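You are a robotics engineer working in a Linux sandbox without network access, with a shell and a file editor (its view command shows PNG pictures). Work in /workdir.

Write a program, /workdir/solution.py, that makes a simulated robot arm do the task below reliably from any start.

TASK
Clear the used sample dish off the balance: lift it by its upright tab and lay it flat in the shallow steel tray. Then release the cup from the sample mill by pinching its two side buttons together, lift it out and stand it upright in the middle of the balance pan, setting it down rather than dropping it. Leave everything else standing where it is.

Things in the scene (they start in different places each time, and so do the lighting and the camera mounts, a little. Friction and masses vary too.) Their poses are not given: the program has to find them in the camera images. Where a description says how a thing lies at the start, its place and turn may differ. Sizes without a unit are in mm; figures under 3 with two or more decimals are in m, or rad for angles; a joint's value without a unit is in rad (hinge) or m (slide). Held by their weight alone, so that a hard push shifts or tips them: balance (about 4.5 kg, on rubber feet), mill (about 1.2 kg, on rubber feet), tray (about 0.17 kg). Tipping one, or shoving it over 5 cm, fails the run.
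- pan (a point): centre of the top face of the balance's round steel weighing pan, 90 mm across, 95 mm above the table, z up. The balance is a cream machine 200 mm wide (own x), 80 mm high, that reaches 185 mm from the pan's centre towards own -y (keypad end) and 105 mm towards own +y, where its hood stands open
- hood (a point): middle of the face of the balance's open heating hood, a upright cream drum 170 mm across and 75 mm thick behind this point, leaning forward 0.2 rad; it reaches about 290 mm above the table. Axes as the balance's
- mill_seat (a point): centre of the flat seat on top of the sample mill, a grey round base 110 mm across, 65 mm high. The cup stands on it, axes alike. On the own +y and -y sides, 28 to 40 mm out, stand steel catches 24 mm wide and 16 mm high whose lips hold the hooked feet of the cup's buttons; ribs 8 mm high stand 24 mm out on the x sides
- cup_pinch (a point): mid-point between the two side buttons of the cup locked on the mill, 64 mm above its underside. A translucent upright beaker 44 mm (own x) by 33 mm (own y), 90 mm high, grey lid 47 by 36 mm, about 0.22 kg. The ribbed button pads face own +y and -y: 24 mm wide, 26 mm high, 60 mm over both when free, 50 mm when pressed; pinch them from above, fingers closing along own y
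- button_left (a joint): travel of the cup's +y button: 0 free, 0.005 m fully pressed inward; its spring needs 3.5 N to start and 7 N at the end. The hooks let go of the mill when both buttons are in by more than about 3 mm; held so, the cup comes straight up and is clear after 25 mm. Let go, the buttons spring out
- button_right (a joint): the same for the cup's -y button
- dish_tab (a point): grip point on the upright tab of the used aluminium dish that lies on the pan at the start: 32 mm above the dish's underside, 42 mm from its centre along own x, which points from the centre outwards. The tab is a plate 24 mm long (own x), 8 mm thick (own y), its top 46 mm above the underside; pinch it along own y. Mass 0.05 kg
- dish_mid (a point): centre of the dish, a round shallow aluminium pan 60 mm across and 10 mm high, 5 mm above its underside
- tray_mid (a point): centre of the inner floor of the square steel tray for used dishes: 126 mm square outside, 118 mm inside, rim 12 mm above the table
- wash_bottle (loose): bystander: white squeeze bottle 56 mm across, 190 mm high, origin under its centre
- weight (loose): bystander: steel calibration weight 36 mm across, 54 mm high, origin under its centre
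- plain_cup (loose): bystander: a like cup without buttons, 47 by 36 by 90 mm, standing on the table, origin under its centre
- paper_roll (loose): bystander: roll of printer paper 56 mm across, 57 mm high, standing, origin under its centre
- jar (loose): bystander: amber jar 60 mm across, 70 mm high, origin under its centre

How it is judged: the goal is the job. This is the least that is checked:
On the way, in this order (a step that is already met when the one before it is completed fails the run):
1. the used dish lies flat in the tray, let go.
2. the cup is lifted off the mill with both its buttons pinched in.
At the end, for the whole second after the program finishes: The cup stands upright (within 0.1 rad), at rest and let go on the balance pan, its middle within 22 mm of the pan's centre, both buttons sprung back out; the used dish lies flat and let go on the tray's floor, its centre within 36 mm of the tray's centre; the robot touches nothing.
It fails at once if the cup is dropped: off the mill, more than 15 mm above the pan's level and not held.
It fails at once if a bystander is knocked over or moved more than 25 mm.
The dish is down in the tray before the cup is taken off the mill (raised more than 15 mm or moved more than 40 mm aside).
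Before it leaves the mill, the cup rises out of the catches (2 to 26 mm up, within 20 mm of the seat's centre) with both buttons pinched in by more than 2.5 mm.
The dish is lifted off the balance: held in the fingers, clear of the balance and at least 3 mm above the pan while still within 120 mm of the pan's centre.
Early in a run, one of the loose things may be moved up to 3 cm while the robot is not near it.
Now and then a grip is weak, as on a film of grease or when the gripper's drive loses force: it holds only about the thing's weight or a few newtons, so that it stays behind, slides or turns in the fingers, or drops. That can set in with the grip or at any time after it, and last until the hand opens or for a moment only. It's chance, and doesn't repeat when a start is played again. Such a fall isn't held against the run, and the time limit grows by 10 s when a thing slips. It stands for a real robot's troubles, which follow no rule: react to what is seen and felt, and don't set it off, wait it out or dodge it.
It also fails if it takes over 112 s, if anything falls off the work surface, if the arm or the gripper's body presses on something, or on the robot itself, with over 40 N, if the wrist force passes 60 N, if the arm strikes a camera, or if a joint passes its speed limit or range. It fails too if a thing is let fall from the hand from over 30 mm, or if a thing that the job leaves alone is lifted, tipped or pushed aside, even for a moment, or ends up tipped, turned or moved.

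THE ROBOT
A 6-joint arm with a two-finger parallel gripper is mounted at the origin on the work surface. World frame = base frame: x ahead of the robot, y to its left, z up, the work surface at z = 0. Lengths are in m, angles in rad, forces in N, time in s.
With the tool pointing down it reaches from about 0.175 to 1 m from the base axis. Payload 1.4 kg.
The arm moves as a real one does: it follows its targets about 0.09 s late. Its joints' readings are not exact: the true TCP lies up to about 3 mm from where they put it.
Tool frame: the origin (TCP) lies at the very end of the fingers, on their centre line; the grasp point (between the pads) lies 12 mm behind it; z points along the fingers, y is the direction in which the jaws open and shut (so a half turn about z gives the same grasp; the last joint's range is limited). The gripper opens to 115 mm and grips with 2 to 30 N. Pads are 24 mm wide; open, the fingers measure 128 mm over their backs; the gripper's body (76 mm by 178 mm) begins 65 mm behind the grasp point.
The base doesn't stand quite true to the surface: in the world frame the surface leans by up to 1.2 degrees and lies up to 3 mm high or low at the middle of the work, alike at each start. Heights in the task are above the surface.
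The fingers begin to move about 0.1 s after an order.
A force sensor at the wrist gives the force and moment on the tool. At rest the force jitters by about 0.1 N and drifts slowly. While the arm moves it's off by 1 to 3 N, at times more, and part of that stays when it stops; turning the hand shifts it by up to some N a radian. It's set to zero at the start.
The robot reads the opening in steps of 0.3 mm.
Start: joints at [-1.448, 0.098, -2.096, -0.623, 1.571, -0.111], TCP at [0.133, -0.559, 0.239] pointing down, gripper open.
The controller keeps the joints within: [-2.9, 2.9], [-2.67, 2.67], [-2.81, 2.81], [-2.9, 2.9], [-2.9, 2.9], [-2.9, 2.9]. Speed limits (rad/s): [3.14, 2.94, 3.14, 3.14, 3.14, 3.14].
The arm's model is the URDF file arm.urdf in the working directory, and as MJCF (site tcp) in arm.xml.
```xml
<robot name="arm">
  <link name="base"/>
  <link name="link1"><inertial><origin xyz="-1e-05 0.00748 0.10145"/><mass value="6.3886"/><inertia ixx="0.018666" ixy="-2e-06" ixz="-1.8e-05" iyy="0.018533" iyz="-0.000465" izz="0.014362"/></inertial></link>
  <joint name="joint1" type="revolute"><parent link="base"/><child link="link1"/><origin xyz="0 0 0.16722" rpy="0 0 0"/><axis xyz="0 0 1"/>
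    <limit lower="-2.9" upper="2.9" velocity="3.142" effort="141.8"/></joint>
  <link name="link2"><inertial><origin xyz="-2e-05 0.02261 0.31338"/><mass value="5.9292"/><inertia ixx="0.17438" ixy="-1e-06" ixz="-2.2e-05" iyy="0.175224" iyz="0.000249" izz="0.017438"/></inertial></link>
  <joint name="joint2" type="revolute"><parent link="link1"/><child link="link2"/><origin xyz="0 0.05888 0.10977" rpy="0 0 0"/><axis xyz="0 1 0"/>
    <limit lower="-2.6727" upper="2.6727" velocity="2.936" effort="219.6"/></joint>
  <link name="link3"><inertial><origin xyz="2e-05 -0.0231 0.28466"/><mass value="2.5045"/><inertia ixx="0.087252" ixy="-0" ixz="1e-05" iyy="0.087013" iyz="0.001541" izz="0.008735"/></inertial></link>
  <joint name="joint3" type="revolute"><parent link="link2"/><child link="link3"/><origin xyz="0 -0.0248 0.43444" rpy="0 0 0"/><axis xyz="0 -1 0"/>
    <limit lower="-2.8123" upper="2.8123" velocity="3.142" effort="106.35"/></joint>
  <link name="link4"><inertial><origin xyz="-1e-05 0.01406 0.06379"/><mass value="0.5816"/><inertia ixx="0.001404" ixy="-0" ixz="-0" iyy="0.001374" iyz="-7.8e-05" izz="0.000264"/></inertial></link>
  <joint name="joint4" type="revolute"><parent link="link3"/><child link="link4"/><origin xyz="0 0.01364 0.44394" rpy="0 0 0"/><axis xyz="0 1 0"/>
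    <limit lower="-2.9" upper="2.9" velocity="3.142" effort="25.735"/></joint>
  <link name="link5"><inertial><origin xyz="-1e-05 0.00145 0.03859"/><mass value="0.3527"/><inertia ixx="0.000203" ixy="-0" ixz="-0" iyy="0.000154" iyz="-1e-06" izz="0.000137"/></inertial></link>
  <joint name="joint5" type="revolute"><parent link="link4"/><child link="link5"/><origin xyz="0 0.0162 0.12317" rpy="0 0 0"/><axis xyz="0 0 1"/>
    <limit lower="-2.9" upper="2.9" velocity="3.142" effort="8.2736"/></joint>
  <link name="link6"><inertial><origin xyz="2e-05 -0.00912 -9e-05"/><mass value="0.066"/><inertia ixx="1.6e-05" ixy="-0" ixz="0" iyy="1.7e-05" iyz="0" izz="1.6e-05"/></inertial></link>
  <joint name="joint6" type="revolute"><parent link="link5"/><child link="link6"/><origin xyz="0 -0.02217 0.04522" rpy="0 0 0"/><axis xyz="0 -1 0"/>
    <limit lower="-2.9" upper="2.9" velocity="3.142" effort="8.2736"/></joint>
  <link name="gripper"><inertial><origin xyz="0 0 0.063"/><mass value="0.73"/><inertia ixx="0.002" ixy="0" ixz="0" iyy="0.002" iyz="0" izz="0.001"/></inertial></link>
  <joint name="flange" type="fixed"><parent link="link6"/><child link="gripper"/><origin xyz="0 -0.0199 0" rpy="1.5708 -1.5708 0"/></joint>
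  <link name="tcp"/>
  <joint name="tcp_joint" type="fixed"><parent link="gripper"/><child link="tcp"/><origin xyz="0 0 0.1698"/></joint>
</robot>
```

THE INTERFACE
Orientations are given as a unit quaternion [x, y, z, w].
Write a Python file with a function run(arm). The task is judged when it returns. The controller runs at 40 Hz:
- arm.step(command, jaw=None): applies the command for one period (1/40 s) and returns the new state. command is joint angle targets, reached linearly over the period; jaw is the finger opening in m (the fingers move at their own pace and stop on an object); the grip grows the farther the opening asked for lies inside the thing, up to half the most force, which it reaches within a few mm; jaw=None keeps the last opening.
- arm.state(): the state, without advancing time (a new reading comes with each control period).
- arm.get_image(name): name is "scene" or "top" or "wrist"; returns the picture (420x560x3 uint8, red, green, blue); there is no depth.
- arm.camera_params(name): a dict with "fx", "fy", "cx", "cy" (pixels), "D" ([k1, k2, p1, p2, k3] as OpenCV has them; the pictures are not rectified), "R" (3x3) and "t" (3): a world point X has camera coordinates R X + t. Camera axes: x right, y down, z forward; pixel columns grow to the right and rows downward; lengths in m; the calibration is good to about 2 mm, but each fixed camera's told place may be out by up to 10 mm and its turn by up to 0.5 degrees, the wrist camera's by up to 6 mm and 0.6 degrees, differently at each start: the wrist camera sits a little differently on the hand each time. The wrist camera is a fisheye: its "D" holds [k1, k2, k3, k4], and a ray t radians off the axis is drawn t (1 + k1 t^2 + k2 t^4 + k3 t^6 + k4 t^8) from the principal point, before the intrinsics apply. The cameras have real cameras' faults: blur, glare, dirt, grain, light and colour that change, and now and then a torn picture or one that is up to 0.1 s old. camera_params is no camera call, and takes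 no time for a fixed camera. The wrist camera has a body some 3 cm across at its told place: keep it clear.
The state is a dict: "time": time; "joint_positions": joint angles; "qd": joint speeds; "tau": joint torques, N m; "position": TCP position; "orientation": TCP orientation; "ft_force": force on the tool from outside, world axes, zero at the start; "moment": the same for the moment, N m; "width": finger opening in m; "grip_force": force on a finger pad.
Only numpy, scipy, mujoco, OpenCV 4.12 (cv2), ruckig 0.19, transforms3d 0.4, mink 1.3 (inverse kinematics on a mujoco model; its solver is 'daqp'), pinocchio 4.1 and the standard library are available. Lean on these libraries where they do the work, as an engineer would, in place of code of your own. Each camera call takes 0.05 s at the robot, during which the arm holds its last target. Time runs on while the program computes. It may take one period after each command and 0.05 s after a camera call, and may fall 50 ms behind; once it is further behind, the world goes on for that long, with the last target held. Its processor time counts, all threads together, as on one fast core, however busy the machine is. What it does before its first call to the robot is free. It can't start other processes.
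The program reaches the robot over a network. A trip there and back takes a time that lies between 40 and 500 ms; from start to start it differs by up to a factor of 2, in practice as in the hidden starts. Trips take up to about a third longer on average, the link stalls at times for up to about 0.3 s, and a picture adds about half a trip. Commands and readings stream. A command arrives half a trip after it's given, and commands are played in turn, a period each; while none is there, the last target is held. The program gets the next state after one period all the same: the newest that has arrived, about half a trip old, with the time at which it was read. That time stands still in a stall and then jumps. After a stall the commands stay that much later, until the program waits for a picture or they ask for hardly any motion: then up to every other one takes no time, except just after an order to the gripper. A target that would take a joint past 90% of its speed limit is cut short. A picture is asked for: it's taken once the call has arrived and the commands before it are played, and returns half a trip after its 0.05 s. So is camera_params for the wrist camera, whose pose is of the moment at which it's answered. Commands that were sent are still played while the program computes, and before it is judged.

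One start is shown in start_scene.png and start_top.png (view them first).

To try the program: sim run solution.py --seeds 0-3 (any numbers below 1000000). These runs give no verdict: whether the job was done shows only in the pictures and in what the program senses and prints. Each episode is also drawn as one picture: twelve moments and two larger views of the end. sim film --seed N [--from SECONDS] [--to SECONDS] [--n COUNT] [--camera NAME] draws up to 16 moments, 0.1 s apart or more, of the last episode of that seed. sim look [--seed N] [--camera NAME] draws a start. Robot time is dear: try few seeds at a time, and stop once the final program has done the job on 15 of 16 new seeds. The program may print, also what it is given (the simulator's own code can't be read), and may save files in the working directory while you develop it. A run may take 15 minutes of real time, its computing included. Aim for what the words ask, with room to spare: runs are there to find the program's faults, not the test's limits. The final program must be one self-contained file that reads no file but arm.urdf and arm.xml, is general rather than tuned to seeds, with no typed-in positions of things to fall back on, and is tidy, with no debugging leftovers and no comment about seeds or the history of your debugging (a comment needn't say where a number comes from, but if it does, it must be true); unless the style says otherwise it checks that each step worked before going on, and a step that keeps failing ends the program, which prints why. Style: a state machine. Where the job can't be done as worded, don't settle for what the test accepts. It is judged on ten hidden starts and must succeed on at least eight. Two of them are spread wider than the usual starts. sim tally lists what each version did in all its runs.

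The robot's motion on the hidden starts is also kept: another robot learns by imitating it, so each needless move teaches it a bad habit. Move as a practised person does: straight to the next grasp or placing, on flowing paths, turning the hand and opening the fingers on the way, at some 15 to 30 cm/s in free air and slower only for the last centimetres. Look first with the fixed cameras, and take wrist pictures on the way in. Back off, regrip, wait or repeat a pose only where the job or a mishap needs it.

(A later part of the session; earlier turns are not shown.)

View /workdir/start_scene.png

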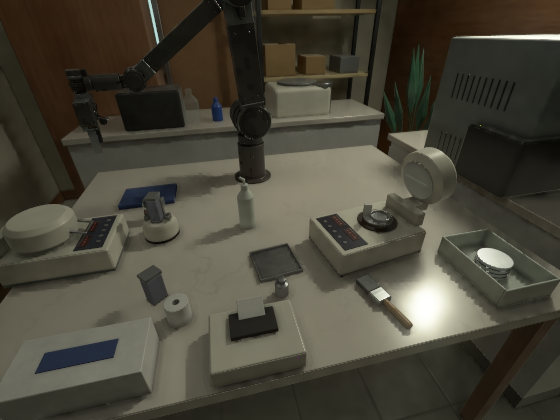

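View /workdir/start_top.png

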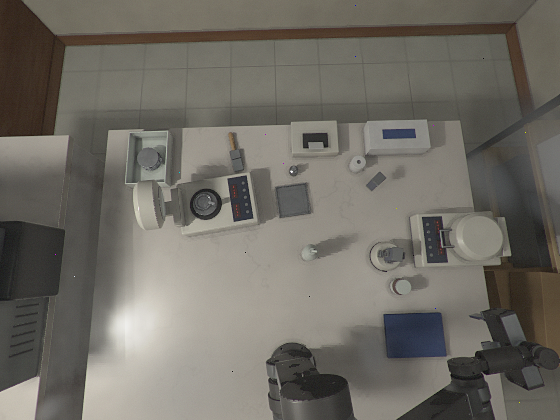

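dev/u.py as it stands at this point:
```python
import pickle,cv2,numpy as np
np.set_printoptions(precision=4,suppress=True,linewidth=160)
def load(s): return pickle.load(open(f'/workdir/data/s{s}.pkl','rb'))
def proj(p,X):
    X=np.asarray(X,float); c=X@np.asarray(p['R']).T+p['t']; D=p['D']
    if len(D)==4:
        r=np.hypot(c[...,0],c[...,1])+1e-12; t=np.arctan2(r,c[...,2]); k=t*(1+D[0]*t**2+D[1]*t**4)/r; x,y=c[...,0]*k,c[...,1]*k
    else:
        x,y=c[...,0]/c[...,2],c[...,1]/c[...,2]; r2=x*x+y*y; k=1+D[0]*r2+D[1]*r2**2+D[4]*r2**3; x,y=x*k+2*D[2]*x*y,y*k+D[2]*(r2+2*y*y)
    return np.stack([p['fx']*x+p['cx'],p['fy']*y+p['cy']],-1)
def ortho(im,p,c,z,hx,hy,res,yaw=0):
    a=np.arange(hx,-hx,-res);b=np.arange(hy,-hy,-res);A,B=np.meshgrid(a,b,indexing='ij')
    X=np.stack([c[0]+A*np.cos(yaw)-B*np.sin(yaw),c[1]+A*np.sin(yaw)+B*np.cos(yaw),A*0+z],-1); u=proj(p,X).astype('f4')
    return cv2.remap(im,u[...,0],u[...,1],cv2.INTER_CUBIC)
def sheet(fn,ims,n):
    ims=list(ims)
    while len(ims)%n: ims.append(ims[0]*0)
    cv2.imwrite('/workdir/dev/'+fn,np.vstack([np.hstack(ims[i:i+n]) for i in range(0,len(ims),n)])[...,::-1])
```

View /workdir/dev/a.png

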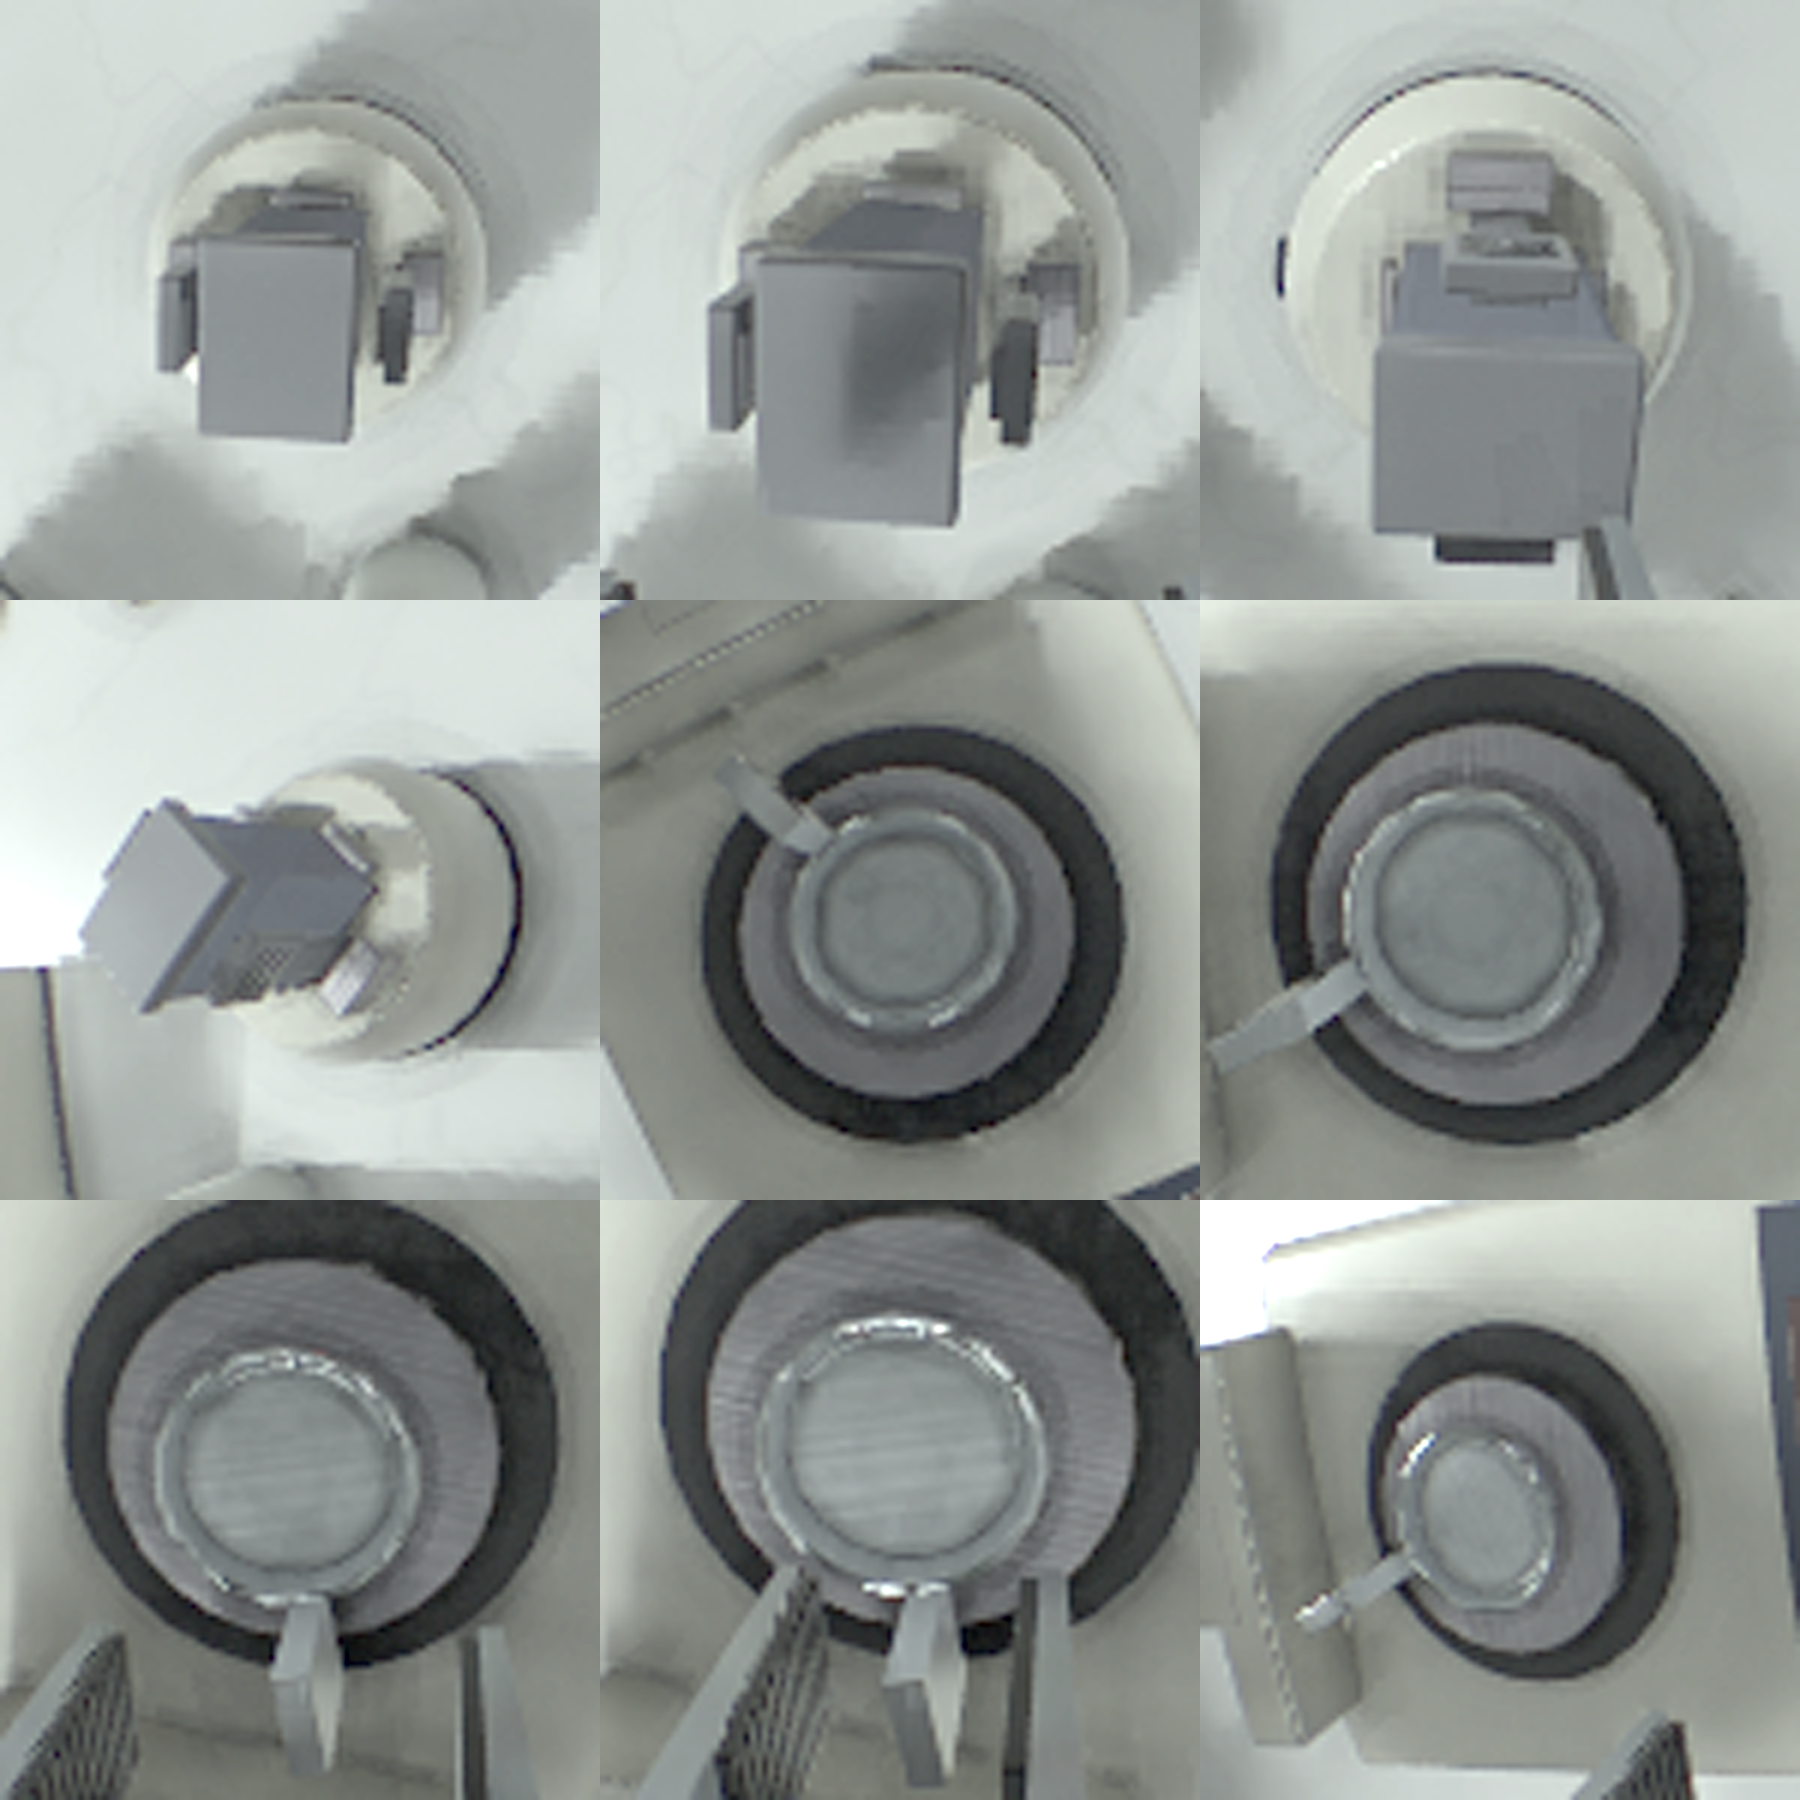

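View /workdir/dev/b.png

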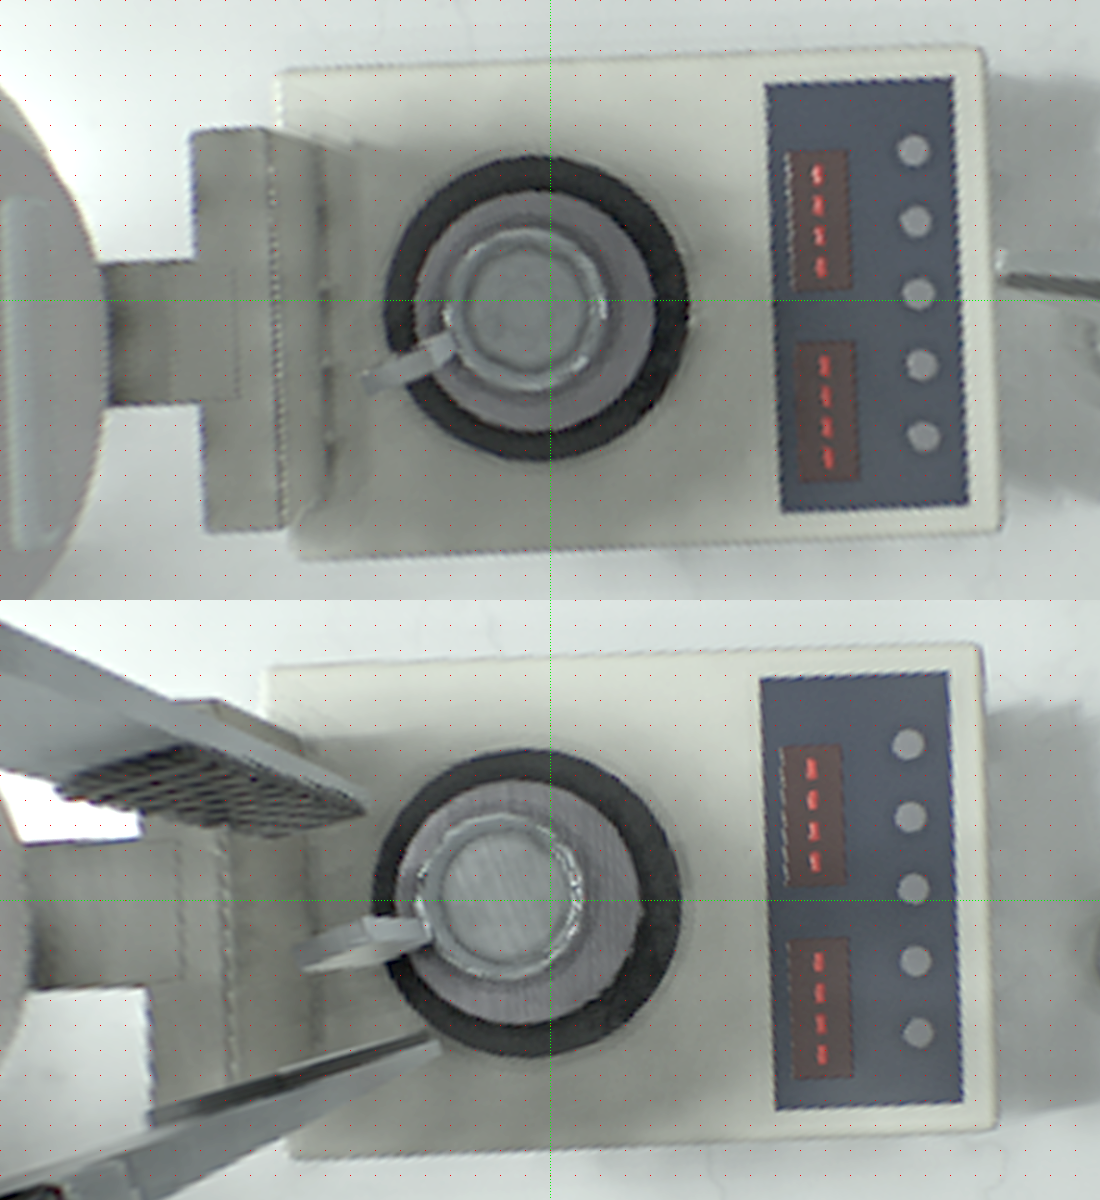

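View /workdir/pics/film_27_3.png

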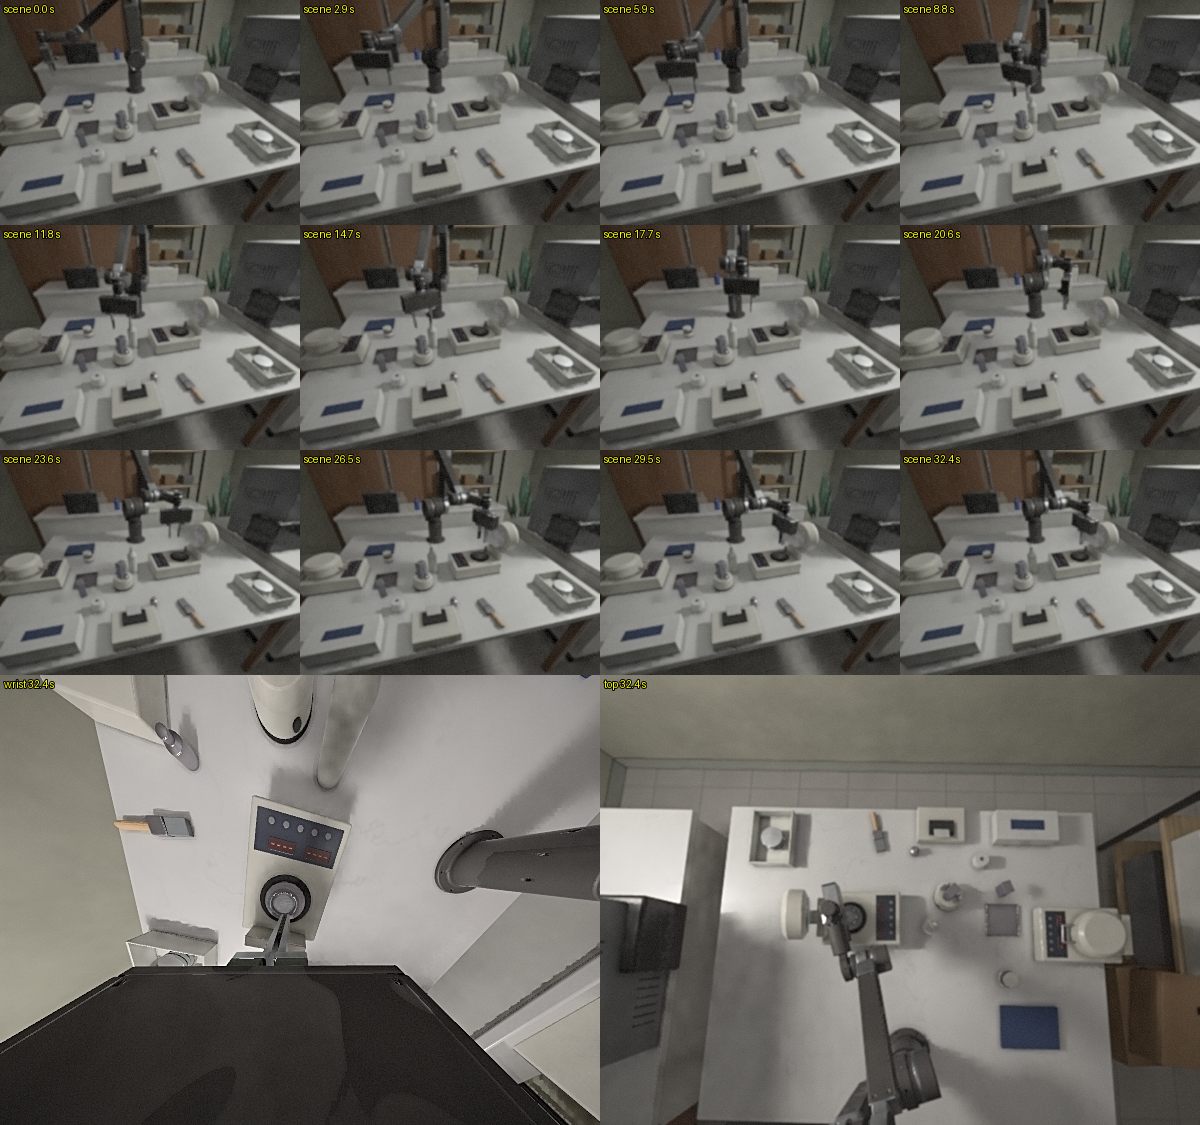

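```bash
cd /workdir/dev; python - <<'E'
from u import *
from scipy.spatial.transform import Rotation as Ro
out,log=pickle.load(open('../data/ex.pkl','rb'))
def g(o): return np.clip((o/255.)**.6*330,0,255).astype('u1')
def draw(im,p,lines,box,k):
    x0,y0,x1,y1=box
    o=cv2.resize(g(im[y0:y1,x0:x1]),None,fx=k,fy=k,interpolation=cv2.INTER_CUBIC)
    for L in lines:
        for u in (proj(p,L)-[x0,y0]+.5)*k-.5: cv2.circle(o,tuple(np.round(u).astype(int)),1,(255,0,0),-1)
    return o
ims=[]
for im,p,s in [(out[6]['im'],out[6]['p'],out[6]['s']),(out[8]['im'],out[8]['p'],out[8]['s'])]+[(lambda d:(d['wrist'][0],d['wrist_p'],d['state']))(load(s)) for s in (4,)]:
    R=Ro.from_quat(s['orientation']).as_matrix();w=s['width']/2;L=[]
    for y in(w,-w):
        c=np.array([[12,0,-30],[12,0,0],[-12,0,0],[-12,0,-30]])*.001+[0,y,0]
        L+=[np.linspace(c[i],c[i+1],8) for i in range(3)]
    L.append(np.linspace([.038,-.089,-.077],[.038,.089,-.077],40))
    ims.append(draw(im,p,[l@R.T+s['position'] for l in L],(120,225,390,335),6))
sheet('a.png',ims,1)
ims=[]
for i in (3,9):
    d=out[i]; ims.append(cv2.resize(g(d['scene'][20:280,150:500]),None,fx=4,fy=4,interpolation=cv2.INTER_CUBIC))
sheet('b.png',ims,1)
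t=np.array([s['time'] for q,s in log]);F=np.array([s['ft_force'] for q,s in log]);W=np.array([s['width'] for q,s in log])
print(np.c_[t,F,[s['moment'] for q,s in log],W,[np.abs(q-s['joint_positions']).max() for q,s in log]][50:240:4])
print(np.c_[t,W][-50:].T)
E
```

View /workdir/dev/a.png

View /workdir/dev/b.png

```text
[[ 1.15    0.0282  0.0128 -0.1778  0.0001 -0.0154  0.0035  0.1152  0.0007]
 [ 1.25   -0.0588 -0.1001 -0.1283 -0.0106  0.0049 -0.0001  0.1152  0.0018]
 [ 1.35   -0.1116 -0.0641 -0.1594  0.0032 -0.0025 -0.0002  0.1152  0.0095]
 [ 1.45   -0.0485 -0.1149 -0.1324  0.0056 -0.0041 -0.004   0.1152  0.026 ]
 [ 1.55   -0.0391 -0.3254 -0.151   0.0018  0.0093 -0.0002  0.1152  0.0523]
 [ 1.65   -0.699  -0.2708  0.212  -0.0196  0.0199 -0.0065  0.1152  0.0838]
 [ 1.75   -0.0874 -0.7589  0.3609 -0.0133  0.0177 -0.001   0.1152  0.1174]
 [ 1.85   -0.5845 -1.1018  0.094  -0.0157  0.0213 -0.0053  0.1152  0.1496]
 [ 1.95    0.0206 -1.4398  0.054  -0.0103  0.0201 -0.0092  0.1152  0.178 ]
 [ 2.05   -1.3715 -0.0514  0.001  -0.0166  0.0139 -0.0003  0.1152  0.2006]
 [ 2.15   -1.0552 -0.0357  0.3056 -0.018   0.0195 -0.0007  0.1152  0.2161]
 [ 2.25    0.2178  0.0936  0.4743 -0.0014  0.0043 -0.0055  0.1152  0.224 ]
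 [ 2.35    0.169   0.7348 -0.0429 -0.0017  0.01   -0.0033  0.1152  0.224 ]
 [ 2.45   -0.8493 -0.6155  0.5869  0.0059  0.0087  0.0057  0.1152  0.216 ]
 [ 2.55   -1.1959 -0.3263  0.2899  0.0076 -0.0008 -0.0002  0.1152  0.2   ]
 [ 2.65    0.7628  0.7849 -1.4616  0.013  -0.0021 -0.0007  0.1152  0.1768]
 [ 2.75    0.386  -0.004   0.0031  0.0054 -0.0261  0.0018  0.1152  0.1475]
 [ 2.85    0.5666 -0.1232 -0.1251  0.023  -0.024   0.0005  0.1152  0.1141]
 [ 2.95   -0.5575 -0.1926 -0.6251  0.021  -0.023   0.0038  0.1152  0.0797]
 [ 3.05   -0.4523 -0.4044 -0.2236  0.0107 -0.0273 -0.0003  0.1152  0.0479]
 [ 3.15   -0.566   0.3836 -0.2481  0.0262 -0.0252  0.0045  0.1152  0.0229]
 [ 3.25   -0.0893 -0.1087 -0.3867  0.0155 -0.0208 -0.0051  0.1152  0.0081]
 [ 3.35   -0.437  -0.1023 -0.2476  0.0152 -0.0093 -0.0006  0.1152  0.0016]
 [ 4.125  -0.6516 -0.0331 -0.1072  0.0075 -0.0091 -0.0044  0.1152  0.0012]
 [ 4.225  -0.5745  0.0928 -0.1522  0.0187 -0.01   -0.0069  0.1152  0.0119]
 [ 4.325  -0.6361 -0.1105 -0.1411  0.0104 -0.0014  0.0058  0.1152  0.0332]
 [ 4.425  -0.6607  0.1155 -0.0937  0.0143  0.0059  0.0098  0.1152  0.0564]
 [ 4.525  -0.5197  0.0553  0.6042  0.0117 -0.004  -0.0088  0.1152  0.0647]
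 [ 4.625  -0.7856  0.1588  0.548   0.0141  0.0023  0.0051  0.1152  0.051 ]
 [ 4.725  -0.3105  0.4007 -0.4727  0.01   -0.007  -0.0063  0.1152  0.0279]
 [ 4.825  -0.458   0.403  -0.7618  0.0165 -0.011   0.0033  0.1152  0.0094]
 [ 5.5917 -0.3871  0.0427 -0.2581  0.0061  0.001  -0.002   0.1152  0.0001]
 [ 5.6917 -0.4406  0.0463 -0.3749  0.0081 -0.0034 -0.003   0.1152  0.0057]
 [ 5.7917 -0.4586  0.1197 -0.2579  0.0131 -0.0076 -0.0109  0.1152  0.0296]
 [ 5.8917 -0.4     0.1847 -0.3211  0.0097  0.0008  0.0025  0.1152  0.0795]
 [ 5.9917 -0.7029 -0.0042 -0.2748  0.0013  0.0107  0.0018  0.1152  0.1534]
 [ 6.0917 -0.611  -0.5107 -0.1333 -0.0132  0.011   0.01    0.1152  0.2384]
 [ 6.1917 -0.4863 -0.9014  0.0159 -0.0157  0.0105 -0.0008  0.1152  0.3205]
 [ 6.2917 -1.0559  0.1274 -0.2611 -0.0239  0.0115  0.0071  0.1152  0.3876]
 [ 6.3917 -0.3265  0.128  -0.9114 -0.0207  0.007  -0.0007  0.1152  0.4306]
 [ 6.4917 -0.5679 -0.468  -0.1566 -0.0072  0.006  -0.0087  0.1152  0.4444]
 [ 6.5917 -0.2485  0.1319  0.9363  0.0045  0.0035 -0.0028  0.1152  0.427 ]
 [ 6.6917 -0.2207  1.2081 -0.6804  0.009   0.0077 -0.0108  0.1152  0.3804]
 [ 6.7917  0.3851  0.2816 -0.998   0.0147 -0.0022 -0.0078  0.1152  0.3105]
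 [ 6.8917  0.0398 -0.0705 -1.2887  0.0239 -0.0103 -0.0114  0.1152  0.2265]
 [ 6.9917  0.8536  0.3494 -0.7492  0.0341 -0.0174 -0.0023  0.1152  0.1411]
 [ 7.0917  0.6511  0.4585  0.1211  0.0318 -0.0019 -0.006   0.1152  0.0701]
 [ 7.1917 -0.1678  0.1086 -0.2107  0.0259 -0.0197 -0.0042  0.1152  0.0257]]
[[29.075  29.1    29.125  29.15   29.175  29.2    29.225  29.25   29.275  29.3    29.325  29.35   29.375  29.4    29.425  29.45   29.475  29.5    29.525
  29.55   29.575  29.6    29.625  29.65   29.675  29.7    29.725  29.75   29.775  29.8    29.825  29.85   29.875  29.9    29.925  29.95   29.975  30.
  30.025  30.05   30.075  30.1    30.125  30.15   30.175  30.2    30.225  30.25   30.275  30.3   ]
 [ 0.0301  0.0301  0.0301  0.0301  0.0301  0.0301  0.0301  0.0301  0.0301  0.0301  0.0301  0.0301  0.0301  0.0301  0.0287  0.0266  0.0237  0.0202  0.0165
   0.0128  0.009   0.0053  0.0032  0.0019  0.0011  0.0005  0.0005  0.0005  0.0005  0.0005  0.0005  0.0005  0.0005  0.0005  0.0005  0.0005  0.0005  0.0005
   0.0005  0.0005  0.0005  0.0005  0.0005  0.0005  0.0005  0.0005  0.0005  0.0005  0.0005  0.0005]]
```

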